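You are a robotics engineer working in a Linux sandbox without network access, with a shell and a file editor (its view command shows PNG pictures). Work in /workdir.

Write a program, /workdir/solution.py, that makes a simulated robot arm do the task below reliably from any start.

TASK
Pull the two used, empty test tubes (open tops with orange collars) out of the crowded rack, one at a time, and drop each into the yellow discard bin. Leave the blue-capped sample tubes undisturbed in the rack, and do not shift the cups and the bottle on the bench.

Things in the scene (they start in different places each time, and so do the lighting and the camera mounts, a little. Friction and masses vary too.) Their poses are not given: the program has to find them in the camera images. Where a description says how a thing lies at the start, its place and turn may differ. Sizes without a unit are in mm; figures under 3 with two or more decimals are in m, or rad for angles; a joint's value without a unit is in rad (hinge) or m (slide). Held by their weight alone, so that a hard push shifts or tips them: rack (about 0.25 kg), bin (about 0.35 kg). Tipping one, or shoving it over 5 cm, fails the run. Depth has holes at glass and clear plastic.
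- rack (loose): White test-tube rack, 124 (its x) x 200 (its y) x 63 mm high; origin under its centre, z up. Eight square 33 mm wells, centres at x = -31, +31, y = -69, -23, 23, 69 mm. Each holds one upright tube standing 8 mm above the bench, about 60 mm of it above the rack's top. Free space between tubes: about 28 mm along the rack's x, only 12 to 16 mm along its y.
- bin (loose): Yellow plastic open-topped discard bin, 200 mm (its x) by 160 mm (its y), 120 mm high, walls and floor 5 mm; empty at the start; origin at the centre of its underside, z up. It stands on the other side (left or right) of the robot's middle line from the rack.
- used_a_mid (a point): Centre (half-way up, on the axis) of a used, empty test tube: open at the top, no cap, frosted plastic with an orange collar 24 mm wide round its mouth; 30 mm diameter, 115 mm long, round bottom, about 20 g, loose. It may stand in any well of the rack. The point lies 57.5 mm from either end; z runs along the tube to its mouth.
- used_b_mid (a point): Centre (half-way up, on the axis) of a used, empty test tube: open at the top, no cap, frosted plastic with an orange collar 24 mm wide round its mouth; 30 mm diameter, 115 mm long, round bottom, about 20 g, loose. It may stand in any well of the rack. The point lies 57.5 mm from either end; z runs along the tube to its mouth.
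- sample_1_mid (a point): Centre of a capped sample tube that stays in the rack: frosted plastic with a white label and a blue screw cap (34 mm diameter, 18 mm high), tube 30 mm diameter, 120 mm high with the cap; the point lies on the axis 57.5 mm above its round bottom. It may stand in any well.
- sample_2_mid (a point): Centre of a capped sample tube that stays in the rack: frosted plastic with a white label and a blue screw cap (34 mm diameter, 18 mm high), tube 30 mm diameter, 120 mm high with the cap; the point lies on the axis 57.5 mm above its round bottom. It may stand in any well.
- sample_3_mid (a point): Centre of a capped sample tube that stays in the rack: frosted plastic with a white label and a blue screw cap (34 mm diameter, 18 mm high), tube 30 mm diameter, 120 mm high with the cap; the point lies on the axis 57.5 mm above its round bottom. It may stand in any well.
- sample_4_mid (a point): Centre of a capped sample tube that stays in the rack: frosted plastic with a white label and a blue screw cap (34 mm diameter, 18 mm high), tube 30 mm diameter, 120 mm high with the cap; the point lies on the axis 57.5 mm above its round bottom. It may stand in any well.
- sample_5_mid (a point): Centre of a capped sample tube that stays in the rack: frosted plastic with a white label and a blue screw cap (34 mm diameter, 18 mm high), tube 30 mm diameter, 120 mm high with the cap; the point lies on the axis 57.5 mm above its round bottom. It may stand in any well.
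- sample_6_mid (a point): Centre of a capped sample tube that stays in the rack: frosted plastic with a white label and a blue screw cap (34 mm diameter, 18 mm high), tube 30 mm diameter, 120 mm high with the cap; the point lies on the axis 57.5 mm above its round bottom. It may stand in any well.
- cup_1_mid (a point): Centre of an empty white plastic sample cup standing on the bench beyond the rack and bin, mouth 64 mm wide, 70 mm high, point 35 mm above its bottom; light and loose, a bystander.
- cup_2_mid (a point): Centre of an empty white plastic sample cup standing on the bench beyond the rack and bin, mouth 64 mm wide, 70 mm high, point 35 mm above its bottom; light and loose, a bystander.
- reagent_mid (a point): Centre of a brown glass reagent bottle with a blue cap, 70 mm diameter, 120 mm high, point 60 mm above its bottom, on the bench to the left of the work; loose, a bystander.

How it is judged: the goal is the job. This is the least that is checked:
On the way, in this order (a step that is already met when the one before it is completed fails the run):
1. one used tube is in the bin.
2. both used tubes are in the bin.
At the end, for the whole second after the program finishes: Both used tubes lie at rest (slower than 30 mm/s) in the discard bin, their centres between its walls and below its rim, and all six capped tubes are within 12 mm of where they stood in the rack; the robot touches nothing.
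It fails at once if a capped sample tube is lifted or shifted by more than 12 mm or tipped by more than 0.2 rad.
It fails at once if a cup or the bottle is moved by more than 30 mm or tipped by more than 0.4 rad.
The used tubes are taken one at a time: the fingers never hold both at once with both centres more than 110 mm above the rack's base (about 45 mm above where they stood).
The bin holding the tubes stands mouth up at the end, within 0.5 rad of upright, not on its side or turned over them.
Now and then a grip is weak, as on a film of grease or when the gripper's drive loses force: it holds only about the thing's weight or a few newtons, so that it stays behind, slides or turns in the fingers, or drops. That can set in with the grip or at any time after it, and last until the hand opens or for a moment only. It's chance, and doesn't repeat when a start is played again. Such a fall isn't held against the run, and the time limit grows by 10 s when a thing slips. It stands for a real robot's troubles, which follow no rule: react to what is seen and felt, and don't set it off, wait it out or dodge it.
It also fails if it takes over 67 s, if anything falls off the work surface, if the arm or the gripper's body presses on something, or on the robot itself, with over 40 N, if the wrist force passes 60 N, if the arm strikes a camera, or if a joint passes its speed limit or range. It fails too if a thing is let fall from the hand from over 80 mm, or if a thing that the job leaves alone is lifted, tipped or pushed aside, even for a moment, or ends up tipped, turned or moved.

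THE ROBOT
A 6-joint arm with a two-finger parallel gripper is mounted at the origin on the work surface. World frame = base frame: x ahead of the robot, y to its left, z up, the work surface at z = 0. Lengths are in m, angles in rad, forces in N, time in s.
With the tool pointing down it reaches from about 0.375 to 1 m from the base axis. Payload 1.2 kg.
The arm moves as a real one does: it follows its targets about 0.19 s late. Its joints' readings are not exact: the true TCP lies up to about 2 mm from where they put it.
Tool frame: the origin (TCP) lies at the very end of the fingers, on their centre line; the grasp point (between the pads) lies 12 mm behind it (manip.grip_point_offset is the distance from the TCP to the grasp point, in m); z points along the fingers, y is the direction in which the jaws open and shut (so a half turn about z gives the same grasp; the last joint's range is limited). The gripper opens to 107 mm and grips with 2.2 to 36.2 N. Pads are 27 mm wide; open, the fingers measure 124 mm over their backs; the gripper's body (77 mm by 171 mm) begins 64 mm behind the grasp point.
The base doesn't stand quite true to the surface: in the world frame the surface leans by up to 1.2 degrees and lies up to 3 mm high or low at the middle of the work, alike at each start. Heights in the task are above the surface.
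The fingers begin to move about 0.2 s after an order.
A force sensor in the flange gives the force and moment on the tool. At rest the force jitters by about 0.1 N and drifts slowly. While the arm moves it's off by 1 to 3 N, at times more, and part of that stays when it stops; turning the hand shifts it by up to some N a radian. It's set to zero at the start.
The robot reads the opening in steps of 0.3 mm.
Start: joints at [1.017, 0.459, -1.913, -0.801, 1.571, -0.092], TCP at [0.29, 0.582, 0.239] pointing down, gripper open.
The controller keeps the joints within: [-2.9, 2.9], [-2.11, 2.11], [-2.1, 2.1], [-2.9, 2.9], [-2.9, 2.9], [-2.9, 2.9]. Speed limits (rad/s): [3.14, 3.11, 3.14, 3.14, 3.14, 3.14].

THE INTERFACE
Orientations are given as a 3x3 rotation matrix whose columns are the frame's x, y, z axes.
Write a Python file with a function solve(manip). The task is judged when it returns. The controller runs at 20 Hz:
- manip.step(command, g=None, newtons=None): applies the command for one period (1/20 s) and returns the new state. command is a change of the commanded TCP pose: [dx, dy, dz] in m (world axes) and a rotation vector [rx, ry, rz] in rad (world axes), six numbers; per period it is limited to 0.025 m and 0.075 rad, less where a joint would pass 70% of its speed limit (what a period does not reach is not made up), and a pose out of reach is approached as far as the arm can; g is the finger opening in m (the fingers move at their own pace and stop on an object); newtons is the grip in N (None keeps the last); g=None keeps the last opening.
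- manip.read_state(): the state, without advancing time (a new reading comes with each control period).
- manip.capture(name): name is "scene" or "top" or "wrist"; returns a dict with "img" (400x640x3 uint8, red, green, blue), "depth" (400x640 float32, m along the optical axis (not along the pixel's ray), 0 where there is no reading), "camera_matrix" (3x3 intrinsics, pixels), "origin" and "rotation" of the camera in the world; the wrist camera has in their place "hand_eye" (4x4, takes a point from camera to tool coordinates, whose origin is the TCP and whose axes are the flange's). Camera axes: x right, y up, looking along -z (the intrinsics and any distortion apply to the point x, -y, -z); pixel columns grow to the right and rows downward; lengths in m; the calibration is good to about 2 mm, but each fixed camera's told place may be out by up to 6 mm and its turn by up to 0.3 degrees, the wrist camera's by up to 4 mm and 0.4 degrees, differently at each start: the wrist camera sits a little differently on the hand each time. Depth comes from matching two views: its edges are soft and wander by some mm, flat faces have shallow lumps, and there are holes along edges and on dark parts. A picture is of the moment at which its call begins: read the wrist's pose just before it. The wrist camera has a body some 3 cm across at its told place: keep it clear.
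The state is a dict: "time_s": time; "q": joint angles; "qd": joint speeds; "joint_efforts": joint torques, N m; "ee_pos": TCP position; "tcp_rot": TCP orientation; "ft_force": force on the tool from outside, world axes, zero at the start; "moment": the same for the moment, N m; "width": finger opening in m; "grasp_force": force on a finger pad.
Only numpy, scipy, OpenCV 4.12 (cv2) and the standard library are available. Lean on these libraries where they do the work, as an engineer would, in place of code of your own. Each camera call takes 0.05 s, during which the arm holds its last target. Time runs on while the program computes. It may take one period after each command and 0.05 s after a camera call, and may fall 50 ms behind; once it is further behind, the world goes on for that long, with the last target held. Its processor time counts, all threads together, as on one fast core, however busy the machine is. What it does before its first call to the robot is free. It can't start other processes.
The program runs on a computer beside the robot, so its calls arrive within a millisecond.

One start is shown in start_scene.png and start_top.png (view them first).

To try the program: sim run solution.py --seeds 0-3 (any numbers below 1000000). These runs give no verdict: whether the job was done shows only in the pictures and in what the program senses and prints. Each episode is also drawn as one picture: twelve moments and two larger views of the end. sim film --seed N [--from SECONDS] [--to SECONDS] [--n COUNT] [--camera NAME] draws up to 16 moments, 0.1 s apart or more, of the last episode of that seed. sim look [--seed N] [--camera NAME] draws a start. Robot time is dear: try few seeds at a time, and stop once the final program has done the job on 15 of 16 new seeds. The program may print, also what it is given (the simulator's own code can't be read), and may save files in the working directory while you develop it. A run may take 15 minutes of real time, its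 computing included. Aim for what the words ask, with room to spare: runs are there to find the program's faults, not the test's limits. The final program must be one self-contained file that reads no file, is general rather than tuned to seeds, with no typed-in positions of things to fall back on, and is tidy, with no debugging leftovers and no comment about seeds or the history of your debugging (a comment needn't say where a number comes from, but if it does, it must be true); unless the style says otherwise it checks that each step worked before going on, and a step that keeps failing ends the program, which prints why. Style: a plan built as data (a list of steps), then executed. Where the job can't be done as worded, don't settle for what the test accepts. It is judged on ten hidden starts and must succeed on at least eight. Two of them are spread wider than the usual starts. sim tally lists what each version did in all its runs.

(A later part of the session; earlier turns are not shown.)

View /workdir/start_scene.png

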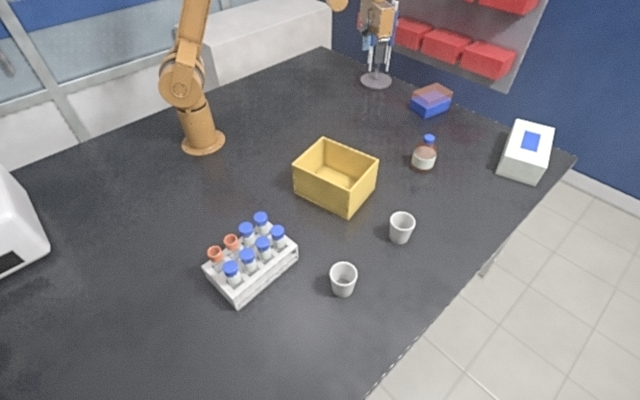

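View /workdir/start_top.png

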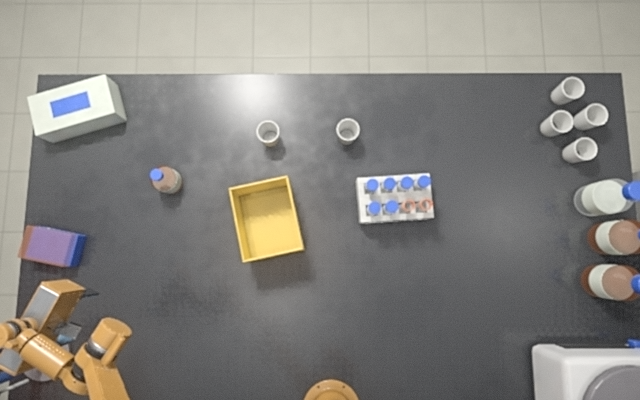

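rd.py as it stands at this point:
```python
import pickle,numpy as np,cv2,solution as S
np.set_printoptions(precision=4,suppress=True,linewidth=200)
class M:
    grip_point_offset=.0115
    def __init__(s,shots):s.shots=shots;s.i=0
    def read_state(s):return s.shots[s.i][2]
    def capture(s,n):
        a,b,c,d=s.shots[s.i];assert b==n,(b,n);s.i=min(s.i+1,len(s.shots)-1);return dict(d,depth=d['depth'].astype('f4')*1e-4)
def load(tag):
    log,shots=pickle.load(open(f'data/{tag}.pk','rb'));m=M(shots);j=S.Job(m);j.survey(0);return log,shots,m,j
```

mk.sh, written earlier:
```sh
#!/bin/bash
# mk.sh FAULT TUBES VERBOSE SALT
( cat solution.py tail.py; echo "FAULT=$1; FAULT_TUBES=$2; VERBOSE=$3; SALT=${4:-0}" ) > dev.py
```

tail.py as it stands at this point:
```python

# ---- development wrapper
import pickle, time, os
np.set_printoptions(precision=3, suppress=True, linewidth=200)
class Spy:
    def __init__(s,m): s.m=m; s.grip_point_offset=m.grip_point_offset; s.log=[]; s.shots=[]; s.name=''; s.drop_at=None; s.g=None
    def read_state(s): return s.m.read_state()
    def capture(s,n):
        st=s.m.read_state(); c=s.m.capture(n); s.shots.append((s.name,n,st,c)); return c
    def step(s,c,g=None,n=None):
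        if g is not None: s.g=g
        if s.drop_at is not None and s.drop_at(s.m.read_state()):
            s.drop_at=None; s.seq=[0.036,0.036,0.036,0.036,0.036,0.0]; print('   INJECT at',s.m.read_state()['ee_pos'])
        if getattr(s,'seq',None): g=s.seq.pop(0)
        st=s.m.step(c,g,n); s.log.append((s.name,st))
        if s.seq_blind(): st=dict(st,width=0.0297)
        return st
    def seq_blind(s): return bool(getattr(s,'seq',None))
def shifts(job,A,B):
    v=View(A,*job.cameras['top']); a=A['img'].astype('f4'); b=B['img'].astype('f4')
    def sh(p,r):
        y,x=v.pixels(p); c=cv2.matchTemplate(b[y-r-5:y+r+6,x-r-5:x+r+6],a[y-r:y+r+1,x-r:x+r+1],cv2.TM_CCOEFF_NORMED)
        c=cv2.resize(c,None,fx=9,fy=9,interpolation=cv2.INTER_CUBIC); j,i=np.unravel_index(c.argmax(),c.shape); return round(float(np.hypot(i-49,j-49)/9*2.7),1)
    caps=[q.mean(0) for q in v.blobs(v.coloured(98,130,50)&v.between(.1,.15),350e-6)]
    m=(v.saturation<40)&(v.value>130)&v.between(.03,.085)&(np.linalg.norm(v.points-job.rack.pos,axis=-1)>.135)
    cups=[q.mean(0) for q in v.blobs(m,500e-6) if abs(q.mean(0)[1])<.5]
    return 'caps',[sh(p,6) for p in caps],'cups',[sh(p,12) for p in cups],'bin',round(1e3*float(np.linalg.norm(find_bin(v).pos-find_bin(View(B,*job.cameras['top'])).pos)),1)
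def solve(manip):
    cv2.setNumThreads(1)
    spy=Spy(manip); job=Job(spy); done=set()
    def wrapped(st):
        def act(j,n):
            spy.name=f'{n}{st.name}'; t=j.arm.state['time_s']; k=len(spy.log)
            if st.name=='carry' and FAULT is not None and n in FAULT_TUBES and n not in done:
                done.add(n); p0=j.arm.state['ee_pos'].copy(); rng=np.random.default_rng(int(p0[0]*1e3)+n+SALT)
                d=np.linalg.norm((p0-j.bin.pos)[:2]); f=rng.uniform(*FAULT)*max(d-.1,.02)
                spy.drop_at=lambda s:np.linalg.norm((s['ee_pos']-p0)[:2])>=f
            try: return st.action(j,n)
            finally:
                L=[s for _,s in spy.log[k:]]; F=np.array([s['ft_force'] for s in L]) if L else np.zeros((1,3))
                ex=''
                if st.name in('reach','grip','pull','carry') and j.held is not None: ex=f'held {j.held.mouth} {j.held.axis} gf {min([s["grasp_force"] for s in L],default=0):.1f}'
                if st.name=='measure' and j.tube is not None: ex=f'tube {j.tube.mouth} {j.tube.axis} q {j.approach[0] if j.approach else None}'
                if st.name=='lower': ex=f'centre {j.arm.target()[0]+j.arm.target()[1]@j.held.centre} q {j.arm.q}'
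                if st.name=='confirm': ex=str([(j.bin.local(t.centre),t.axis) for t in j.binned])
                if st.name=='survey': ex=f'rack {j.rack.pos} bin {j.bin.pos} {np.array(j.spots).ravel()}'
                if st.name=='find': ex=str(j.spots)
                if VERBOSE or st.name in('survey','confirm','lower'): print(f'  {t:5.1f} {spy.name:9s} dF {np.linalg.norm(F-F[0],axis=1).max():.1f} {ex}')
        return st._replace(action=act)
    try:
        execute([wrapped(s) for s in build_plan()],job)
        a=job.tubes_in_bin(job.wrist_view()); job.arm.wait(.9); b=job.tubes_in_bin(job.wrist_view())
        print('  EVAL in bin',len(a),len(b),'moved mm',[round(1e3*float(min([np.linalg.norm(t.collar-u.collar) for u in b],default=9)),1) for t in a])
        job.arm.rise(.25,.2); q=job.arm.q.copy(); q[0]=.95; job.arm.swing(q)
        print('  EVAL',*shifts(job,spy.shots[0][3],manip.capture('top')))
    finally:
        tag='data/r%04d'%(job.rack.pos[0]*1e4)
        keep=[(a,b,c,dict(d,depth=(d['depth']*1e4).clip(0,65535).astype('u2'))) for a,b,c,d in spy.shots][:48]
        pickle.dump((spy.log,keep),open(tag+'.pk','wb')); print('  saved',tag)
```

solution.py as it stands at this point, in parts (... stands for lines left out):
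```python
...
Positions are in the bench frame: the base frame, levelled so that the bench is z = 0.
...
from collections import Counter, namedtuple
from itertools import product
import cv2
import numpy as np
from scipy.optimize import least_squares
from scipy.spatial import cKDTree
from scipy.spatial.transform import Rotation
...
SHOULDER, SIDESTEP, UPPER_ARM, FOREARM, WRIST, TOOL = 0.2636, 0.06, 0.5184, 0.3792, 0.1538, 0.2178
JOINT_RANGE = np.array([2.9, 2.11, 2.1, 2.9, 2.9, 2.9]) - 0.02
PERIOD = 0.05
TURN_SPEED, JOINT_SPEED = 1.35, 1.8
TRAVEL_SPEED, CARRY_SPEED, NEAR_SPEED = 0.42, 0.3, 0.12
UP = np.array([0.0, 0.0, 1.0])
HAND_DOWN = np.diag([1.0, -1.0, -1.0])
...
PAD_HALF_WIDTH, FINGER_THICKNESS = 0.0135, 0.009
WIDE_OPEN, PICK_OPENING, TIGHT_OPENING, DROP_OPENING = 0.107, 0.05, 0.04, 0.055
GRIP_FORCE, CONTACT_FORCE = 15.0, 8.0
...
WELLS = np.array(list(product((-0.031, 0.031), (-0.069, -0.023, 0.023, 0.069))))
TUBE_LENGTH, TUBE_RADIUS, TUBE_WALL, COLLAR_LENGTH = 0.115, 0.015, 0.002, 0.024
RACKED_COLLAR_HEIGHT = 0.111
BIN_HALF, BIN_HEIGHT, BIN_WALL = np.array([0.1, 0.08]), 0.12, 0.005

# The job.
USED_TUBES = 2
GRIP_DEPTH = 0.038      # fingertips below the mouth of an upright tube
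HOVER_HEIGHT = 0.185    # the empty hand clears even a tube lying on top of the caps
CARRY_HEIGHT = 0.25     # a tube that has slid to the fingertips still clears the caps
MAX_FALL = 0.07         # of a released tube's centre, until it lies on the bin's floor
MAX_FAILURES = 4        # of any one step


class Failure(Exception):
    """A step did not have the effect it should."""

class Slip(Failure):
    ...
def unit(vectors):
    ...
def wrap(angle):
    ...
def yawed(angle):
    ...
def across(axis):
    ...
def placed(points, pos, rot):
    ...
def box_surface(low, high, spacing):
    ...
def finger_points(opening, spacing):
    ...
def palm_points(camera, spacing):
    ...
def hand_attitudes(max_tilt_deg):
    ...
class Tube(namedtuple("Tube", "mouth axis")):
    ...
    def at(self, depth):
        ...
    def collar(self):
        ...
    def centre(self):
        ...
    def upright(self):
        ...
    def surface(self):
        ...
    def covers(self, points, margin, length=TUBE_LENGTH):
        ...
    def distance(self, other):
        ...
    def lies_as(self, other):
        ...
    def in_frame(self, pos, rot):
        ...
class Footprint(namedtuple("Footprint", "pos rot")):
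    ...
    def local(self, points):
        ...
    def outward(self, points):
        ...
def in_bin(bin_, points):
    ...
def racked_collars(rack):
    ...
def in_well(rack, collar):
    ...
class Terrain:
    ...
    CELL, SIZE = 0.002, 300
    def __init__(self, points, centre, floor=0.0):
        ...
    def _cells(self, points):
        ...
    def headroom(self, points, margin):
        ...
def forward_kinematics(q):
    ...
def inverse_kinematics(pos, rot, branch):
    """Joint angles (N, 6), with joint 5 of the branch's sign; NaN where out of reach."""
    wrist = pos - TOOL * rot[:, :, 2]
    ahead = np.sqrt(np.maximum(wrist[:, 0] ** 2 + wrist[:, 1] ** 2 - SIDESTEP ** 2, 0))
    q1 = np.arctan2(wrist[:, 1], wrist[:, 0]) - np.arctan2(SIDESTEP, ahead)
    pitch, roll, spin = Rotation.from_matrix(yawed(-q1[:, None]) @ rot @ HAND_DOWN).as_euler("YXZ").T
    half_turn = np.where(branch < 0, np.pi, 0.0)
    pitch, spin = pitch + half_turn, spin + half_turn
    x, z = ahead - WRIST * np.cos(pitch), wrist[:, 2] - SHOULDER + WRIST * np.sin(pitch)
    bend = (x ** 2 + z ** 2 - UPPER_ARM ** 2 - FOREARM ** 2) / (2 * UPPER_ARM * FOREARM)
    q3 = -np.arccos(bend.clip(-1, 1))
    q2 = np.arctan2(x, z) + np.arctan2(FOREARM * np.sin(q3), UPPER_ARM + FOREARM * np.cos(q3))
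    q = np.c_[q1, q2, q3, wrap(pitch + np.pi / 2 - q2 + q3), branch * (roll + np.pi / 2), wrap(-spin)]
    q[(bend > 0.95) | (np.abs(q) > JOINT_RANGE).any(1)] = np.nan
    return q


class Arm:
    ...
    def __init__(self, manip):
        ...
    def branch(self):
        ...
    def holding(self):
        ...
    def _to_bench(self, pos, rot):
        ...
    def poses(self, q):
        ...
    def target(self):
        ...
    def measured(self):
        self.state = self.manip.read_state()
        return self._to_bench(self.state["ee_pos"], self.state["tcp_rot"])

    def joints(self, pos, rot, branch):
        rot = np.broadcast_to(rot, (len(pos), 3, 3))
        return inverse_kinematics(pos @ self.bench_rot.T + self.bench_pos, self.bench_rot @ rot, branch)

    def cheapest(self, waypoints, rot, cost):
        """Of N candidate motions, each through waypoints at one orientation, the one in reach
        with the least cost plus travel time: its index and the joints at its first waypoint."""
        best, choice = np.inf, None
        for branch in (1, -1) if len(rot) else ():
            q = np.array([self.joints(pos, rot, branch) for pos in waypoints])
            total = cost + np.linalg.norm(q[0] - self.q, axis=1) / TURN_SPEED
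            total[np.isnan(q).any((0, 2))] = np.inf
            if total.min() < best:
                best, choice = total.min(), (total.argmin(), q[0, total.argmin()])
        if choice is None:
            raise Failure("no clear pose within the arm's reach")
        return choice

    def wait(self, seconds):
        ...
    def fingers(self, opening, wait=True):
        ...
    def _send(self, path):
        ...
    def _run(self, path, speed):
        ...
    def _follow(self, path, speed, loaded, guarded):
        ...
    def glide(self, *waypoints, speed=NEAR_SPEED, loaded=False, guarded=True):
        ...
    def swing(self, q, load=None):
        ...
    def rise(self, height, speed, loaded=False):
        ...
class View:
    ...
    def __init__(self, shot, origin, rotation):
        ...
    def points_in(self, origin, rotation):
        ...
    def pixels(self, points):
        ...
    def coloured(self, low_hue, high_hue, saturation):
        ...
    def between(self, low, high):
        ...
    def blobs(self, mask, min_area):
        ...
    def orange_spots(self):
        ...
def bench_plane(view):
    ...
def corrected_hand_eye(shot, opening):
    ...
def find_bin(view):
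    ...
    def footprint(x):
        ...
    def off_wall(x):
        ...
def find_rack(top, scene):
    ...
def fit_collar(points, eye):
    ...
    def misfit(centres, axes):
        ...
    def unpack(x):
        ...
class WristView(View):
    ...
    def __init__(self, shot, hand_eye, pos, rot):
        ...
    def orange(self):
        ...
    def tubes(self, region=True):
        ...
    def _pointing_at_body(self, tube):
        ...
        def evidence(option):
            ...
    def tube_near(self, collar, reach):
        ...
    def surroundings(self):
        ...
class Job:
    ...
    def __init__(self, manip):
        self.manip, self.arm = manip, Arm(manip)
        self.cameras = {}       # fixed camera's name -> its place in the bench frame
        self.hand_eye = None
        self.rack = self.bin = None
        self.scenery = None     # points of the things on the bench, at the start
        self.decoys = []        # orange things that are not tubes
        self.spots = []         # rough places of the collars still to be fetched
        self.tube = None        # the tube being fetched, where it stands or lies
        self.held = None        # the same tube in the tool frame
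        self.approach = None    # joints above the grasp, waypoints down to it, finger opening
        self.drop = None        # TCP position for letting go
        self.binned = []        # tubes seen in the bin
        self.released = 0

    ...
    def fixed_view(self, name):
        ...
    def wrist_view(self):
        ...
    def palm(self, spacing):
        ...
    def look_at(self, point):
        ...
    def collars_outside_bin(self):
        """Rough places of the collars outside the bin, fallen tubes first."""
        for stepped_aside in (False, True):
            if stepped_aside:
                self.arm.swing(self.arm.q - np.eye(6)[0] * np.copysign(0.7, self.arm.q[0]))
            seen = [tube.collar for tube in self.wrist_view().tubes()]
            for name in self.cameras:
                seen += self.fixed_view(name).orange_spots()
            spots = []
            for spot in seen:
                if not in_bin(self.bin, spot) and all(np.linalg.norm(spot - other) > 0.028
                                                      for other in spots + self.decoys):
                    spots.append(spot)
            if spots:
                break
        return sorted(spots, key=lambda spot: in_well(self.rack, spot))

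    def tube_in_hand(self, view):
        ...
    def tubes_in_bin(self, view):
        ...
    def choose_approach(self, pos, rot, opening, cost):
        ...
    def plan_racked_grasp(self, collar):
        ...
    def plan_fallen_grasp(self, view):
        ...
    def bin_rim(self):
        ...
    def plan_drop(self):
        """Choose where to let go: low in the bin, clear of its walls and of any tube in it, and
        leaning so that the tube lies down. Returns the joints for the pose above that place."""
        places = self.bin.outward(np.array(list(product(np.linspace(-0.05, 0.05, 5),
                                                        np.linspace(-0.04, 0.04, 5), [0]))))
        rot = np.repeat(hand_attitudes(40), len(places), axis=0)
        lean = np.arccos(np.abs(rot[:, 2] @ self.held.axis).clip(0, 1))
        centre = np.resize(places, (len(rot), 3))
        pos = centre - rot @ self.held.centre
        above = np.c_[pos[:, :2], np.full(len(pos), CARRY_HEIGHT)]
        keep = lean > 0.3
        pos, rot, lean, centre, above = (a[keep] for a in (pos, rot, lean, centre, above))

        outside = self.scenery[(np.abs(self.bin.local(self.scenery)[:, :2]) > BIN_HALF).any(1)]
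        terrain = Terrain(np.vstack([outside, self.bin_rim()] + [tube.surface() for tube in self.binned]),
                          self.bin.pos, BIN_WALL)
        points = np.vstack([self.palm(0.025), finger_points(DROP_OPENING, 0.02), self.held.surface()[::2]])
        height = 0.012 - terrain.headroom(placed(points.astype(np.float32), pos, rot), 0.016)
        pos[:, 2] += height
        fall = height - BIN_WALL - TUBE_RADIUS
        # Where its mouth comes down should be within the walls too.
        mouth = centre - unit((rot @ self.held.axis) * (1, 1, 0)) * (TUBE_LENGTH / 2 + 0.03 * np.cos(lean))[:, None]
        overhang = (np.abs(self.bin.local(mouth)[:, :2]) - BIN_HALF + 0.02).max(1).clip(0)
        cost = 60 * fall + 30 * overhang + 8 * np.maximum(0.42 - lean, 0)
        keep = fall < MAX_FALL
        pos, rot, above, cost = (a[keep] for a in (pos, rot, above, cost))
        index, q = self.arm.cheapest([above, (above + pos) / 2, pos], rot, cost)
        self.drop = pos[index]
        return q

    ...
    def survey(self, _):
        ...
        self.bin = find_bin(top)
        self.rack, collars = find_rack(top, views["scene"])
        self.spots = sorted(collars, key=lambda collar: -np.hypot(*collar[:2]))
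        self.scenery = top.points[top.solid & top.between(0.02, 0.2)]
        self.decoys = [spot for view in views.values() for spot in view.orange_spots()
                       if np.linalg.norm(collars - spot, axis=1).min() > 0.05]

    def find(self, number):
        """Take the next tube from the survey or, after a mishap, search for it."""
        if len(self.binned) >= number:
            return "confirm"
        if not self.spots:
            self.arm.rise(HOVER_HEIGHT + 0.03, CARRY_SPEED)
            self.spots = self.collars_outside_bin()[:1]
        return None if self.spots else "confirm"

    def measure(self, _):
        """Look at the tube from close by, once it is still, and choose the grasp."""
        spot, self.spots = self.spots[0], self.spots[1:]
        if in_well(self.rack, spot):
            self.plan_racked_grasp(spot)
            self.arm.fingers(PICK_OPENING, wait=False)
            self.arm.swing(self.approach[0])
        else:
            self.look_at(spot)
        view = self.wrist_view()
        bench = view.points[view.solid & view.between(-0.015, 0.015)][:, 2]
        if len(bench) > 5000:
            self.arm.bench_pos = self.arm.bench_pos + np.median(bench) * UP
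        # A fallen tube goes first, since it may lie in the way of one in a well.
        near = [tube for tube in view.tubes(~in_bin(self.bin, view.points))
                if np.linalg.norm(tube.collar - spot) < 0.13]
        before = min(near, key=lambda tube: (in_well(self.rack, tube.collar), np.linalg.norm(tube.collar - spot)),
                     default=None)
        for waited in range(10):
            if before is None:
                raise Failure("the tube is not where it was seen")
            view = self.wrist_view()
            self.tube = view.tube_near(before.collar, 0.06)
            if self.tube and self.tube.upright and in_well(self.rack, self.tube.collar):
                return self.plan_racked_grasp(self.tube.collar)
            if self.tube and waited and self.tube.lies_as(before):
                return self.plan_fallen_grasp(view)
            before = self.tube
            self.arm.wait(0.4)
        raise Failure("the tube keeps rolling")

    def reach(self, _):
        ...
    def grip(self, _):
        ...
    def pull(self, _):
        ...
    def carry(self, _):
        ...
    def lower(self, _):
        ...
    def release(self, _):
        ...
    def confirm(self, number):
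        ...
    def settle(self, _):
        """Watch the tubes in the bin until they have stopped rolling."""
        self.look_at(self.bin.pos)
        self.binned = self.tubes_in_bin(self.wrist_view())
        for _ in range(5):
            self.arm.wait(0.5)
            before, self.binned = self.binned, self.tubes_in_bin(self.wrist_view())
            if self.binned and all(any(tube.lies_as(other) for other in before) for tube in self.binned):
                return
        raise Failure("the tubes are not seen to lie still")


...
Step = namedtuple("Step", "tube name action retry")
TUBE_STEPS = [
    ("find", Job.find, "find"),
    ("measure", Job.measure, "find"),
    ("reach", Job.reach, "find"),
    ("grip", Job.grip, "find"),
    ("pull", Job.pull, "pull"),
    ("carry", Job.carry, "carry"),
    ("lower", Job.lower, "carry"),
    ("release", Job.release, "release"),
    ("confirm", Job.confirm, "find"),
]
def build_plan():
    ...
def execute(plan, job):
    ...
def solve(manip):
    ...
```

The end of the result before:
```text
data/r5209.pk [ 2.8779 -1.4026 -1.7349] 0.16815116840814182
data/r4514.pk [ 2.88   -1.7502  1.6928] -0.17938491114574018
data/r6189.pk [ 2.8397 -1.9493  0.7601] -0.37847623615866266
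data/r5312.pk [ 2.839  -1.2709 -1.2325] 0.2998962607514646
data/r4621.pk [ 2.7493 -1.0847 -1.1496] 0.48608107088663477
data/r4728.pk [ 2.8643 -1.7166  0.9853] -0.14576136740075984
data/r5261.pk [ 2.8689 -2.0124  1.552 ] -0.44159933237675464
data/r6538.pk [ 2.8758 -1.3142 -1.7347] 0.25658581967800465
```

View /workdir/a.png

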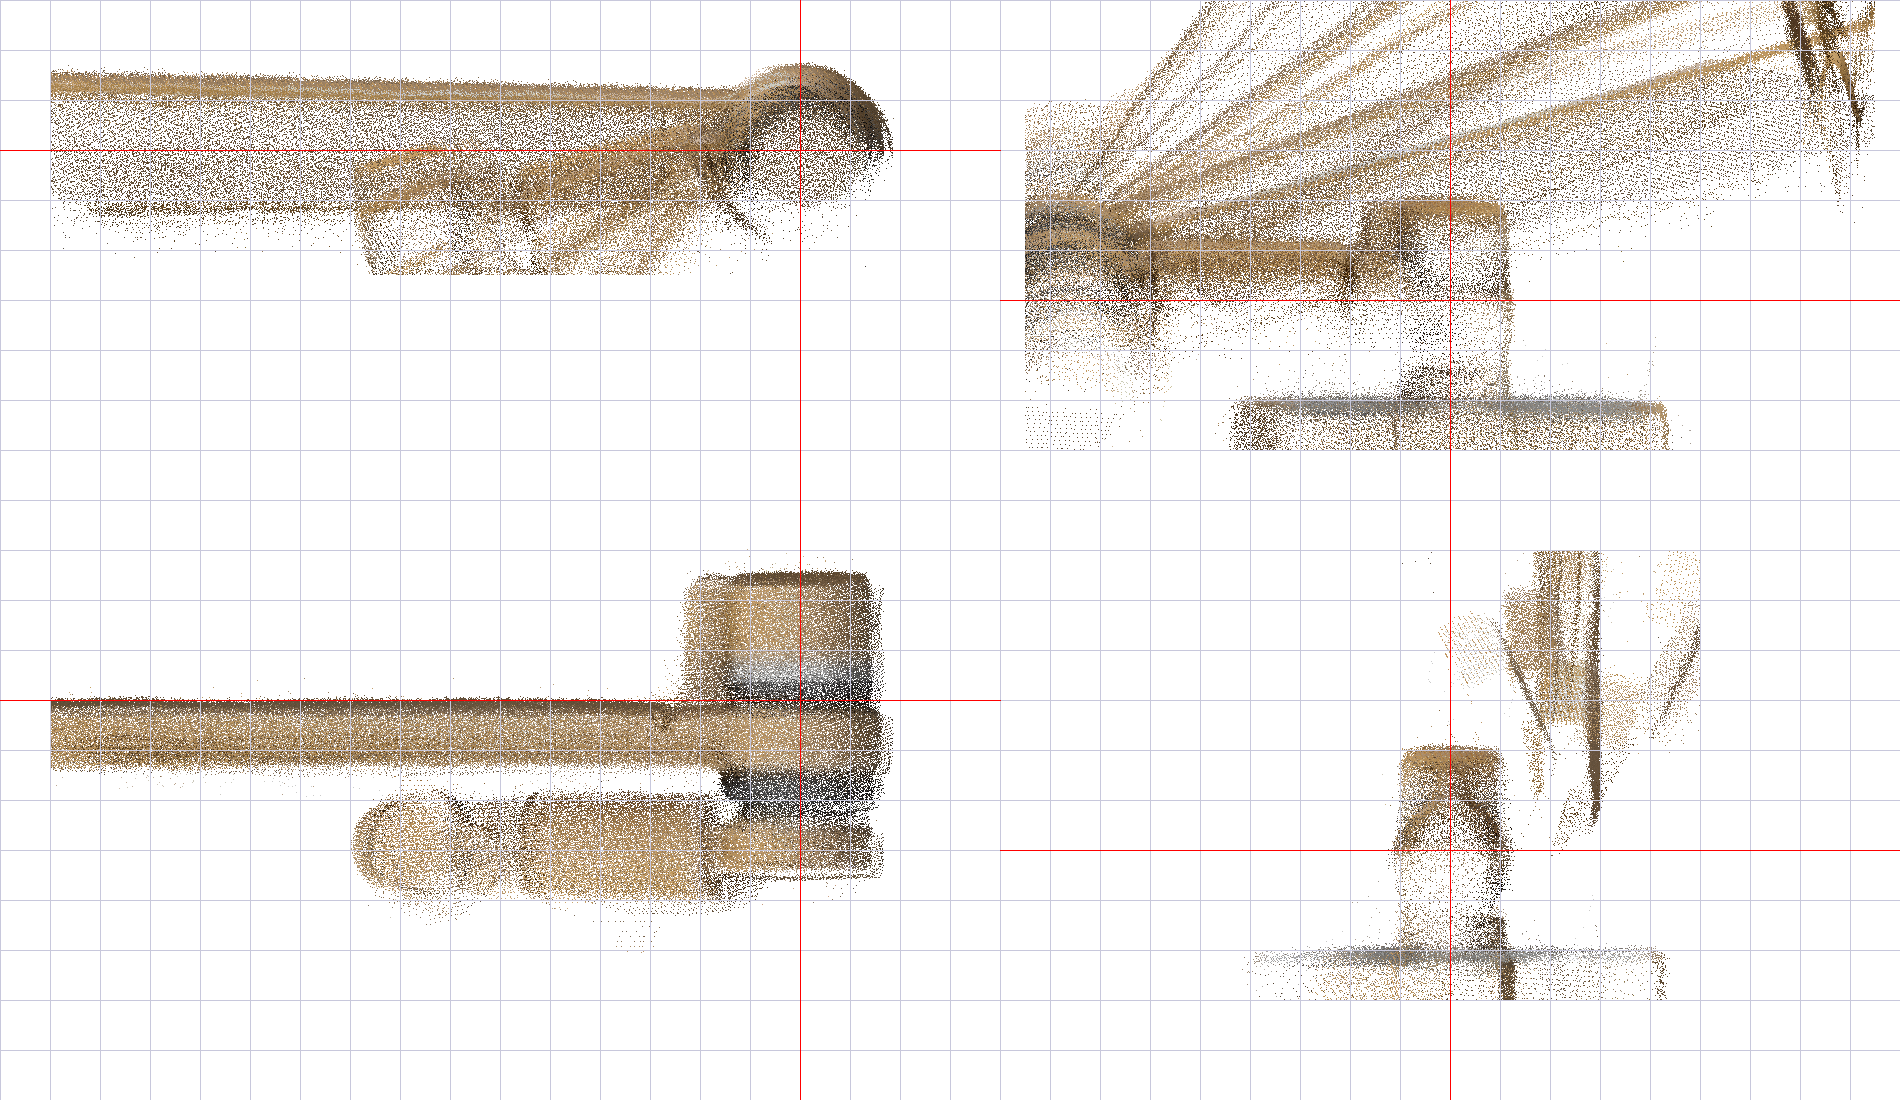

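```bash
cd /workdir; python3 - <<'E'
s=open('solution.py').read()
def rep(a,b):
    global s
    assert s.count(a)==1,a
    s=s.replace(a,b)
rep('''    q[(bend > 0.95) | (np.abs(q) > JOINT_RANGE).any(1)] = np.nan
''','''    # A wrist folded back along the forearm has little room to roll before it meets the forearm.
    cramped = q[:, 3] + np.maximum(1.5 * roll, -0.5 * roll) > 2.92
    q[cramped | (bend > 0.95) | (np.abs(q) > JOINT_RANGE).any(1)] = np.nan
''')
rep('''    def find(self, number):
        """Take the next tube from the survey or, after a mishap, search for it."""
        if len(self.binned) >= number:
            return "confirm"
''','''    def find(self, _):
        """Take the next tube from the survey or, after a mishap, search for it."""
''')
rep('''        self.spots = []         # rough''','''        self.misses = []        # places where a closer look showed no tube
        self.spots = []         # rough''')
rep('''        return sorted(spots, key=lambda spot: in_well(self.rack, spot))''',
'''        return sorted(spots, key=lambda spot: (sum(np.linalg.norm(spot - miss) < 0.02 for miss in self.misses),
                                               in_well(self.rack, spot)))''')
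rep('''            if before is None:
                raise''','''            if before is None:
                self.misses.append(spot)
                raise''')
rep('''            if self.binned and all(any(tube.lies_as(other) for other in before) for tube in self.binned):
                return''','''            still = sum(any(tube.lies_as(other) for other in before) for tube in self.binned)
            if still >= max(len(before), len(self.binned), 1):
                return''')
open('solution.py','w').write(s)
E
cat > a5.py <<'E'
from rd import *
log,shots,m,j=load('r5261')
rng=np.random.default_rng(0);q0=shots[0][2]['q'].copy()
T=[0];worst=[9]
def fol(self,path,speed,loaded,guarded):
    pos,rot=S.forward_kinematics(path)
    turns=S.Rotation.from_matrix(rot[1:]@np.swapaxes(rot[:-1],1,2)).magnitude()
    T[0]+=.75+np.max([np.linalg.norm(np.diff(pos,axis=0),axis=1)/speed,turns/1.35,abs(np.diff(path,axis=0)).max(1)/1.8],0).sum()
    assert (abs(path)<=S.JOINT_RANGE+.001).all(),path[(abs(path)>S.JOINT_RANGE).any(1)][0]
    if loaded and path[0,4]*path[-1,4]<0: info.append('LOADEDFLIP')
    if path[0,4]*path[-1,4]<0: info.append('flip')
    self.q=path[-1].copy()
S.Arm._follow=fol;S.Arm.fingers=lambda *a,**k:None
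j.scenery=np.zeros((1,3));bad=0;ts=[];falls=[];lf=0
for n in range(150):
    sg=rng.choice([-1,1]);j.rack=S.Footprint(np.array([rng.uniform(.38,.76),sg*rng.uniform(.03,.36),0]),S.yawed(rng.uniform(-1.6,1.6)))
    j.bin=S.Footprint(np.array([rng.uniform(.37,.76),-sg*rng.uniform(.02,.36),0]),S.yawed(rng.uniform(-.9,.9)))
    j.arm.q=q0.copy();T[0]=0;info=[];j.binned=[]
    cs=sorted(S.racked_collars(j.rack)[rng.choice(8,2,replace=False)],key=lambda c:-np.hypot(*c[:2]))
    try:
        for c in cs:
            st='hover';j.plan_racked_grasp(c+rng.uniform(-.007,.007,3)*(1,1,0));j.arm.swing(j.approach[0])
            st='grasp';j.plan_racked_grasp(c);j.arm.swing(j.approach[0]);j.arm.glide(*j.approach[1]);j.held=S.Tube(np.array([0,0,-.037]),np.array([0,0,1.]))
            st='rise';j.arm.rise(.25,.15,True);h=j.arm.target()[0][2]
            if h<.24:info.append('low%.3f'%h)
            st='drop';j.arm.swing(j.plan_drop(),j.held);j.arm.glide(j.drop+.04*S.UP,speed=.2);j.arm.glide(j.drop,speed=.08)
            p,R=j.arm.target();ce=p+R@j.held.centre;falls.append(ce[2]-.02);a=S.unit((R@j.held.axis)*(1,1,0))
            j.binned.append(S.Tube(np.r_[ce[:2],.02]-a*.07,a))
            j.arm.rise(.215,.2);st='look';j.look_at(j.bin.pos);T[0]+=1.6
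    except (S.Failure,AssertionError) as e:
        bad+=1;print(n,st,e,np.hypot(*c[:2]).round(3),j.bin.pos,np.hypot(*j.bin.pos[:2]).round(3))
    ts.append(T[0])
    if 'LOADEDFLIP' in info or info.count('flip')>2 or any('low' in i for i in info):print(n,info,round(T[0],1),[np.hypot(*c[:2]).round(3) for c in cs],np.hypot(*j.bin.pos[:2]).round(3))
print(bad,np.percentile(ts,[5,50,95,100]),np.percentile(falls,[5,50,95,100]))
E
python3 a5.py
```

```text
40 ['LOADEDFLIP', 'flip'] 33.0 [np.float64(0.801), np.float64(0.672)] 0.42
67 ['LOADEDFLIP', 'flip', 'flip', 'LOADEDFLIP', 'flip'] 35.9 [np.float64(0.757), np.float64(0.696)] 0.405
73 ['LOADEDFLIP', 'flip'] 34.4 [np.float64(0.761), np.float64(0.685)] 0.427
74 ['LOADEDFLIP', 'flip'] 33.7 [np.float64(0.712), np.float64(0.625)] 0.395
86 ['LOADEDFLIP', 'flip', 'low0.222'] 31.3 [np.float64(0.74), np.float64(0.647)] 0.405
87 ['flip', 'LOADEDFLIP', 'flip'] 33.9 [np.float64(0.484), np.float64(0.476)] 0.631
103 ['LOADEDFLIP', 'flip', 'flip', 'LOADEDFLIP', 'flip'] 37.9 [np.float64(0.856), np.float64(0.745)] 0.404
148 ['LOADEDFLIP', 'flip'] 35.2 [np.float64(0.823), np.float64(0.781)] 0.429
0 [29.8421 32.9016 36.0825 37.8567] [0.0507 0.0507 0.0555 0.0693]
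```

```bash
cd /workdir; python3 - <<'E'
s=open('solution.py').read()
def rep(a,b):
    global s
    assert s.count(a)==1,a
    s=s.replace(a,b)
rep("def cheapest(self, waypoints, rot, cost):","def cheapest(self, waypoints, rot, cost, flip_cost=0.0):")
rep("total = cost + np.linalg.norm(q[0] - self.q, axis=1) / TURN_SPEED","travel = np.linalg.norm(q[0] - self.q, axis=1) / TURN_SPEED\n            total = cost + travel + flip_cost * (branch != self.branch)")
rep("[above, (above + pos) / 2, pos], rot, cost)","[above, (above + pos) / 2, pos], rot, cost, flip_cost=5.0)")
rep("np.linspace(-0.05, 0.05, 5)","np.linspace(-0.06, 0.06, 7)")
rep("MAX_FALL = 0.07         #","MAX_FALL = 0.066        #")
open('solution.py','w').write(s)
t=open('tail.py').read()
t=t.replace("s.seq=[0.036,0.036,0.036,0.036,0.036,0.0]","s.seq=list(s.pattern)")
t=t.replace("            if st.name=='carry' and FAULT","""            spy.pattern=getattr(spy,'pattern',[.036]*5+[0.])
            if st.name=='pull' and PULL and n in PULL and n not in done:
                done.add(n); z,k0=PULL[n]; spy.pattern=[.0325]*k0+[0.]; spy.drop_at=lambda s:s['ee_pos'][2]>=z
            if st.name=='carry' and FAULT""")
t=t.replace("done.add(n); p0=","done.add(n); spy.pattern=[.036]*5+[0.]; p0=")
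open('tail.py','w').write(t)
E
sed -i 's/SALT=${4:-0}/SALT=${4:-0}; PULL=${5:-None}/' mk.sh; python3 a5.py
./mk.sh None "()" 1 0 "{1:(0.085,12),2:(0.13,1)}"; sim run dev.py --seeds 10
./mk.sh None "()" 1 0 "{1:(0.2,6),2:(0.19,1)}"; sim run dev.py --seeds 11
./mk.sh "(0.02,0.12)" "(1,2)" 1 0; sim run dev.py --seeds 12-13
```

```text
27 ['flip', 'LOADEDFLIP', 'flip'] 35.3 [np.float64(0.592), np.float64(0.469)] 0.742
40 ['LOADEDFLIP', 'flip'] 33.0 [np.float64(0.801), np.float64(0.672)] 0.42
64 ['flip', 'LOADEDFLIP', 'flip'] 37.1 [np.float64(0.616), np.float64(0.528)] 0.766
67 ['LOADEDFLIP', 'flip', 'flip', 'LOADEDFLIP', 'flip'] 35.9 [np.float64(0.757), np.float64(0.696)] 0.405
73 ['LOADEDFLIP', 'flip'] 34.4 [np.float64(0.761), np.float64(0.685)] 0.427
74 ['LOADEDFLIP', 'flip'] 33.5 [np.float64(0.712), np.float64(0.625)] 0.395
86 ['LOADEDFLIP', 'flip'] 33.0 [np.float64(0.74), np.float64(0.647)] 0.405
103 ['LOADEDFLIP', 'flip', 'flip', 'LOADEDFLIP', 'flip'] 37.9 [np.float64(0.856), np.float64(0.745)] 0.404
148 ['LOADEDFLIP', 'flip'] 35.2 [np.float64(0.823), np.float64(0.781)] 0.429
0 [29.8593 32.8935 36.0769 37.9392] [0.0507 0.0507 0.0555 0.0641]
seed 10: ran (55.66 s, 0.36 s of it while the program computed)
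  peaks (forces smoothed over 0.04 s; joint_speed as a share of its limit): {'wrist_N': 1.59, 'joint_speed': 0.46}
  printed:
        0.0 0survey   dF 0.0 rack [0.571 0.115 0.   ] bin [ 0.494 -0.316  0.   ] [0.588 0.081 0.111 0.554 0.15  0.111]
        0.0 1find     dF 0.0 [array([0.588, 0.081, 0.111]), array([0.554, 0.15 , 0.111])]
        0.0 1measure  dF 6.9 tube [0.589 0.082 0.125] [-0.019 -0.041 -0.999] q [ 0.033  0.916 -1.129  2.676 -1.577 -1.062]
        5.2 1reach    dF 1.3 held [-0.001  0.    -0.037] [0.016 0.006 1.   ] gf 0.0
        7.0 1grip     dF 1.1 held [-0.001  0.    -0.037] [ 0.018 -0.006  1.   ] gf 0.0
       INJECT at [0.589 0.081 0.091]
        7.5 1pull     dF 2.4 held [-0.001  0.    -0.037] [ 0.018 -0.006  1.   ] gf 0.0
    8.8 s, tube 1, pull: the tube slipped out of the fingers
        8.8 1find     dF 0.8 [array([0.555, 0.151, 0.112])]
        9.2 1measure  dF 1.8 tube [0.554 0.152 0.125] [ 0.003 -0.048 -0.999] q [ 0.156  0.878 -1.211  2.631 -1.578 -0.938]
       10.2 1reach    dF 2.0 held [-0.    -0.001 -0.036] [ 0.015 -0.001  1.   ] gf 0.0
       12.3 1grip     dF 0.4 held [-0.     0.    -0.037] [ 0.016 -0.017  1.   ] gf 0.0
       12.8 1pull     dF 2.0 held [-0.     0.    -0.037] [ 0.02  -0.007  1.   ] gf 15.0
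       14.6 1carry    dF 4.0 held [-0.    -0.    -0.037] [0.027 0.003 1.   ] gf 15.0
       17.1 1lower    dF 2.1 centre [ 0.517 -0.331  0.071] q [-0.858  0.821 -1.605  1.797 -2.077 -0.729]
       19.6 1release  dF 2.0 
       21.4 1confirm  dF 1.9 [(array([ 0.004, -0.017,  0.021]), array([ 1.   ,  0.014, -0.01 ]))]
       22.9 2find     dF 0.0 [array([0.584, 0.096, 0.111], dtype=float32)]
       22.9 2measure  dF 3.8 tube [0.589 0.082 0.125] [-0.008 -0.022 -1.   ] q [ 0.033  0.916 -1.129  2.676 -1.577 -1.062]
       24.8 2reach    dF 2.0 held [ 0.    -0.001 -0.036] [0.026 0.002 1.   ] gf 0.0
       27.1 2grip     dF 0.3 held [ 0.     0.    -0.037] [ 0.022 -0.007  1.   ] gf 0.0
       INJECT at [0.591 0.082 0.137]
       27.5 2pull     dF 1.9 held [ 0.001 -0.    -0.014] [ 0.025 -0.011  1.   ] gf 0.0
    31.6 s, tube 2, pull: the grip was weak, so the tube was put back
       31.6 2find     dF 2.9 [array([0.589, 0.082, 0.113])]
       32.6 2measure  dF 1.9 tube [0.589 0.082 0.125] [-0.009 -0.042 -0.999] q [ 0.032  0.916 -1.128  2.677 -1.577 -1.062]
       33.5 2reach    dF 1.5 held [-0.001  0.001 -0.035] [0.02  0.004 1.   ] gf 0.0
       35.3 2grip     dF 0.6 held [-0.001 -0.    -0.036] [0.02  0.001 1.   ] gf 0.0
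       35.8 2pull     dF 2.7 held [-0.001 -0.    -0.036] [0.021 0.001 1.   ] gf 15.0
       37.6 2carry    dF 6.6 held [-0.001 -0.    -0.036] [ 0.028 -0.004  1.   ] gf 15.0
       42.0 2lower    dF 1.6 centre [ 0.49  -0.297  0.071] q [-0.569  0.755 -1.676 -0.175  1.376 -0.239]
       44.5 2release  dF 2.2 
       46.3 2confirm  dF 2.3 [(array([0.025, 0.051, 0.021]), array([-1.   ,  0.012,  0.016])), (array([-0.006, -0.046,  0.02 ]), array([ 0.984, -0.178, -0.009]))]
       48.4 2settle   dF 0.5 
    Done after 49.3 s: both used tubes are in the bin.
      EVAL in bin 2 2 moved mm [0.3, 0.5]
      EVAL caps [0.3, 0.0, 0.4, 0.0, 0.4, 0.3, 0.7] cups [0.4, 0.0, 0.4] bin 0.4
      saved data/r5709
seed 10 drawn, picture: /workdir/pics/film_19_10.png
1 run
seed 11: ran (52.05 s, 0.35 s of it while the program computed)
  peaks (forces smoothed over 0.04 s; joint_speed as a share of its limit): {'wrist_N': 1.3, 'joint_speed': 0.54}
  printed:
        0.0 0survey   dF 0.0 rack [0.525 0.233 0.   ] bin [ 0.577 -0.242  0.   ] [0.536 0.308 0.111 0.462 0.192 0.111]
        0.0 1find     dF 0.0 [array([0.536, 0.308, 0.111]), array([0.462, 0.192, 0.111])]
        0.0 1measure  dF 6.2 tube [0.543 0.31  0.125] [-0.038 -0.001 -0.999] q [ 0.418  0.977 -0.991  2.755 -1.579 -0.587]
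        4.3 1reach    dF 1.8 held [-0.    -0.001 -0.036] [0.012 0.01  1.   ] gf 0.0
        6.3 1grip     dF 0.5 held [-0.     0.    -0.037] [ 0.006 -0.     1.   ] gf 0.0
       INJECT at [0.545 0.31  0.204]
        6.8 1pull     dF 3.0 held [-0.     0.    -0.037] [ 0.006 -0.     1.   ] gf 0.0
    9.0 s, tube 1, pull: the tube slipped out of the fingers
        9.0 1find     dF 0.0 [array([0.541, 0.31 , 0.113])]
        9.0 1measure  dF 2.5 tube [0.541 0.311 0.124] [-0.028 -0.014 -0.999] q [ 0.42   0.975 -0.994  2.753 -1.579 -0.585]
       10.1 1reach    dF 1.4 held [-0.    -0.001 -0.037] [0.012 0.003 1.   ] gf 0.0
       11.9 1grip     dF 1.2 held [-0.     0.    -0.037] [ 0.013 -0.001  1.   ] gf 0.0
       12.3 1pull     dF 2.8 held [-0.    -0.    -0.037] [0.013 0.006 1.   ] gf 15.0
       14.2 1carry    dF 3.6 held [-0.    -0.    -0.037] [0.015 0.001 1.   ] gf 15.0
       16.9 1lower    dF 1.8 centre [ 0.621 -0.232  0.076] q [-0.523  0.914 -1.301  2.126 -1.78  -0.483]
       19.3 1release  dF 2.0 
       21.1 1confirm  dF 2.2 [(array([-0.004, -0.013,  0.02 ]), array([ 0.997, -0.075,  0.013]))]
       22.2 2find     dF 0.0 [array([0.46 , 0.193, 0.111], dtype=float32)]
       22.3 2measure  dF 4.3 tube [0.469 0.193 0.125] [-0.02 -0.01 -1.  ] q [ 0.268  0.767 -1.455  2.502 -1.577 -0.738]
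       24.4 2reach    dF 2.0 held [-0.    -0.001 -0.037] [0.013 0.01  1.   ] gf 0.0
       26.7 2grip     dF 0.3 held [-0.    -0.    -0.038] [0.013 0.007 1.   ] gf 0.0
       INJECT at [0.472 0.193 0.196]
       27.1 2pull     dF 1.8 held [-0.     0.    -0.012] [0.016 0.005 1.   ] gf 0.0
    31.2 s, tube 2, pull: the grip was weak, so the tube was put back
       31.2 2find     dF 2.1 [array([0.469, 0.193, 0.113])]
       32.2 2measure  dF 1.6 tube [0.47  0.193 0.124] [-0.027  0.007 -1.   ] q [ 0.267  0.768 -1.453  2.503 -1.577 -0.738]
       33.1 2reach    dF 1.6 held [-0.    -0.001 -0.037] [ 0.015 -0.004  1.   ] gf 0.0
       34.9 2grip     dF 0.6 held [-0.    -0.    -0.037] [ 0.008 -0.003  1.   ] gf 0.0
       35.4 2pull     dF 2.8 held [-0.    -0.    -0.037] [0.01  0.003 1.   ] gf 15.0
       37.2 2carry    dF 3.8 held [-0.001 -0.    -0.036] [0.068 0.01  0.998] gf 2.2
       39.6 2lower    dF 1.6 centre [ 0.591 -0.266  0.068] q [-0.511  0.77  -1.632  1.624 -1.56   0.007]
       42.1 2release  dF 1.7 
       43.9 2confirm  dF 4.1 [(array([-0.002,  0.059,  0.021]), array([ 0.973, -0.227,  0.026])), (array([-0.004, -0.016,  0.021]), array([ 0.998, -0.054,  0.022]))]
       45.3 2settle   dF 0.5 
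    Done after 46.3 s: both used tubes are in the bin.
      EVAL in bin 2 2 moved mm [0.4, 0.1]
      EVAL caps [0.9, 1.3, 1.3, 1.1, 0.7, 0.9, 0.7] cups [0.4, 0.0, 0.4] bin 0.6
      saved data/r5248
seed 11 drawn, picture: /workdir/pics/film_20_11.png
1 run
seed 12: ran (64.04 s, 0.94 s of it while the program computed)
  peaks (forces smoothed over 0.04 s; joint_speed as a share of its limit): {'wrist_N': 1.41, 'joint_speed': 0.44}
  printed:
        0.0 0survey   dF 0.0 rack [ 0.586 -0.157  0.   ] bin [0.457 0.288 0.   ] [ 0.637 -0.213  0.111  0.535 -0.101  0.111]
        0.0 1find     dF 0.0 [array([ 0.637, -0.213,  0.111]), array([ 0.535, -0.101,  0.111])]
        0.0 1measure  dF 5.5 tube [ 0.64  -0.216  0.125] [-0.011 -0.018 -1.   ] q [-0.415  0.576 -1.88  -0.878  1.572  0.834]
        3.2 1reach    dF 1.6 held [-0.     0.    -0.037] [0.008 0.006 1.   ] gf 0.0
        5.2 1grip     dF 0.4 held [ 0.    -0.    -0.037] [0.011 0.    1.   ] gf 0.0
        5.6 1pull     dF 1.9 held [ 0.    -0.    -0.037] [0.011 0.    1.   ] gf 0.0
    6.7 s, tube 1, pull: the tube slipped out of the fingers
        6.7 1find     dF 2.4 [array([ 0.641, -0.215,  0.113])]
        7.4 1measure  dF 2.1 tube [ 0.641 -0.215  0.125] [-0.024 -0.015 -1.   ] q [-0.414  0.576 -1.881 -0.878  1.572  0.835]
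        8.2 1reach    dF 1.6 held [ 0.     0.    -0.036] [ 0.011 -0.01   1.   ] gf 0.0
       10.2 1grip     dF 0.4 held [ 0.    -0.    -0.037] [0.021 0.001 1.   ] gf 0.0
       10.6 1pull     dF 2.6 held [ 0.    -0.    -0.038] [0.017 0.003 1.   ] gf 15.0
       INJECT at [ 0.644 -0.171  0.251]
       12.4 1carry    dF 2.9 held [ 0.    -0.    -0.038] [0.017 0.003 1.   ] gf 0.0
    14.0 s, tube 1, carry: the tube slipped out of the fingers
       14.0 1find     dF 0.0 [array([0.666, 0.003, 0.013], dtype=float32)]
       14.0 1measure  dF 2.1 tube [0.629 0.049 0.015] [0.867 0.499 0.01 ] q [-0.     0.547 -1.939 -0.909  1.575 -0.522]
       16.8 1reach    dF 2.6 held [-0.027  0.002 -0.011] [ 1.    -0.019 -0.007] gf 0.0
       21.6 1grip     dF 0.6 held [-0.027 -0.    -0.012] [1.    0.005 0.011] gf 0.0
       22.0 1pull     dF 2.6 held [-0.027 -0.    -0.012] [ 1.    -0.003  0.012] gf 14.9
       24.4 1carry    dF 3.2 held [-0.027 -0.001 -0.011] [0.999 0.034 0.007] gf 14.9
       26.2 1lower    dF 2.6 centre [0.477 0.283 0.056] q [ 0.46   0.667 -2.071 -0.747  1.441 -0.3  ]
       28.9 1release  dF 2.0 
       30.9 1confirm  dF 4.0 [(array([-0.017,  0.005,  0.02 ]), array([ 0.717,  0.697, -0.015]))]
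       33.2 2find     dF 0.0 [array([ 0.535, -0.105,  0.111], dtype=float32)]
       33.2 2measure  dF 3.9 tube [ 0.537 -0.106  0.125] [ 0.014 -0.013 -1.   ] q [-0.306  0.832 -1.317  2.57  -1.573 -2.198]
       37.3 2reach    dF 1.7 held [-0.     0.    -0.037] [ 0.007 -0.015  1.   ] gf 0.0
       39.2 2grip     dF 0.6 held [-0.    -0.    -0.038] [0.003 0.013 1.   ] gf 0.0
       39.6 2pull     dF 3.0 held [-0.    -0.    -0.037] [ 0.011 -0.001  1.   ] gf 15.0
       INJECT at [ 0.542 -0.086  0.254]
       41.4 2carry    dF 3.4 held [-0.    -0.    -0.037] [ 0.011 -0.001  1.   ] gf 0.0
    43.0 s, tube 2, carry: the tube slipped out of the fingers
       43.0 2find     dF 0.0 [array([0.523, 0.175, 0.014])]
       43.0 2measure  dF 3.6 tube [0.504 0.18  0.015] [ 0.174 -0.985  0.002] q [ 0.08   0.799 -1.388  2.531 -1.575 -1.667]
       44.9 2reach    dF 1.9 held [-0.078  0.    -0.011] [ 1.    -0.    -0.001] gf 0.0
       49.1 2grip     dF 0.8 held [-0.078  0.    -0.011] [ 1.    -0.    -0.001] gf 0.0
       49.5 2pull     dF 3.0 held [-0.078  0.    -0.011] [ 1.    -0.    -0.001] gf 14.9
       51.9 2carry    dF 3.1 held [-0.078  0.    -0.011] [ 1.    -0.    -0.001] gf 14.9
       53.5 2lower    dF 1.6 centre [0.437 0.293 0.055] q [ 0.536  0.957 -1.472  2.221 -1.324 -1.828]
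       56.2 2release  dF 2.0 
       58.2 2confirm  dF 2.0 [(array([-0.02 ,  0.005,  0.02 ]), array([ 0.73 ,  0.683, -0.   ])), (array([ 0.025, -0.003,  0.039]), array([ 0.692, -0.637,  0.34 ]))]
       58.9 2settle   dF 0.4 
    Done after 59.8 s: both used tubes are in the bin.
      EVAL in bin 2 2 moved mm [1.0, 0.4]
      EVAL caps [0.0, 0.6, 0.7, 0.7, 0.7, 0.4, 0.3] cups [0.4, 0.3, 0.0] bin 0.2
      saved data/r5861
seed 13: ran (56.75 s, 1.3 s of it while the program computed)
  peaks (forces smoothed over 0.04 s; joint_speed as a share of its limit): {'wrist_N': 1.63, 'joint_speed': 0.38}
  printed:
        0.0 0survey   dF 0.0 rack [ 0.579 -0.245  0.   ] bin [0.604 0.166 0.   ] [ 0.617 -0.236  0.111  0.56  -0.212  0.111]
        0.0 1find     dF 0.0 [array([ 0.617, -0.236,  0.111]), array([ 0.56 , -0.212,  0.111])]
        0.0 1measure  dF 3.4 tube [ 0.614 -0.238  0.125] [ 0.015  0.025 -1.   ] q [-0.46   0.552 -1.928 -0.902  1.571 -1.621]
        3.3 1reach    dF 1.8 held [-0.001 -0.    -0.036] [0.022 0.    1.   ] gf 0.0
        5.2 1grip     dF 0.7 held [-0.001 -0.    -0.037] [ 0.02 -0.01  1.  ] gf 0.0
        5.6 1pull     dF 2.2 held [-0.001 -0.    -0.037] [0.015 0.    1.   ] gf 15.0
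       INJECT at [ 0.623 -0.217  0.253]
        7.4 1carry    dF 2.5 held [-0.001 -0.    -0.037] [0.015 0.    1.   ] gf 0.0
    8.9 s, tube 1, carry: the tube slipped out of the fingers
        8.9 1find     dF 0.0 [array([0.696, 0.054, 0.015])]
        8.9 1measure  dF 2.4 tube [0.7   0.065 0.015] [-0.305 -0.952 -0.004] q [-0.075  0.581 -1.861 -0.865  1.574 -1.336]
       10.5 1reach    dF 2.8 held [ 0.057  0.001 -0.011] [-1.     0.005  0.022] gf 0.0
       14.5 1grip     dF 1.0 held [ 0.057 -0.    -0.011] [-1.     0.004  0.012] gf 0.0
       15.0 1pull     dF 2.4 held [ 0.057  0.    -0.008] [-1.    -0.013  0.   ] gf 1.7
       17.3 1carry    dF 3.2 held [ 0.057 -0.    -0.008] [-1.     0.001 -0.01 ] gf 15.0
       18.7 1lower    dF 2.9 centre [0.623 0.16  0.048] q [ 0.157  0.804 -2.029 -1.256  1.575 -1.414]
       21.5 1release  dF 2.1 
       23.5 1confirm  dF 3.2 [(array([-0.023,  0.005,  0.022]), array([ 0.016, -1.   ,  0.023]))]
       24.3 2find     dF 0.0 [array([ 0.551, -0.214,  0.112], dtype=float32)]
       24.4 2measure  dF 8.2 tube [ 0.555 -0.214  0.125] [-0.011 -0.032 -0.999] q [-0.47   0.917 -1.127  2.675 -1.571 -1.63 ]
       28.7 2reach    dF 2.1 held [-0.001 -0.001 -0.036] [0.012 0.007 1.   ] gf 0.0
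       31.0 2grip     dF 0.3 held [-0.001 -0.    -0.037] [0.022 0.01  1.   ] gf 0.0
       31.4 2pull     dF 2.2 held [-0.001 -0.    -0.037] [ 0.023 -0.004  1.   ] gf 15.0
       INJECT at [ 0.574 -0.187  0.254]
       33.2 2carry    dF 4.5 held [-0.001 -0.    -0.037] [ 0.023 -0.004  1.   ] gf 0.0
    34.8 s, tube 2, carry: the tube slipped out of the fingers
       34.8 2find     dF 0.0 [array([0.667, 0.027, 0.014])]
       34.8 2measure  dF 5.5 tube [0.67  0.039 0.014] [-0.359 -0.933  0.014] q [-0.147  1.017 -0.905  2.798 -1.573 -1.35 ]
       37.1 2reach    dF 4.1 held [-0.078  0.    -0.01 ] [ 1.    -0.    -0.013] gf 0.0
       41.4 2grip     dF 1.0 held [-0.078  0.    -0.01 ] [ 1.    -0.    -0.013] gf 0.0
       41.9 2pull     dF 2.6 held [-0.078  0.    -0.01 ] [ 1.    -0.    -0.013] gf 15.0
       44.0 2carry    dF 3.1 held [-0.078  0.    -0.01 ] [ 1.    -0.    -0.013] gf 15.0
       45.6 2lower    dF 2.4 centre [0.584 0.172 0.058] q [ 0.182  1.095 -1.134  2.505 -1.489 -1.388]
       48.3 2release  dF 1.8 
       50.3 2confirm  dF 2.2 [(array([-0.021,  0.009,  0.02 ]), array([-0.022, -0.999,  0.029])), (array([0.018, 0.005, 0.019]), array([ 0.004, -1.   ,  0.006]))]
       51.2 2settle   dF 0.5 
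    Done after 52.1 s: both used tubes are in the bin.
      EVAL in bin 2 2 moved mm [0.1, 0.2]
      EVAL caps [0.0, 0.3, 0.4, 0.8, 1.3, 0.3, 0.4] cups [0.3, 0.3] bin 0.3
      saved data/r5789
seed 12 drawn, picture: /workdir/pics/film_22_12.png
seed 13 drawn, picture: /workdir/pics/film_22_13.png
2 run
```

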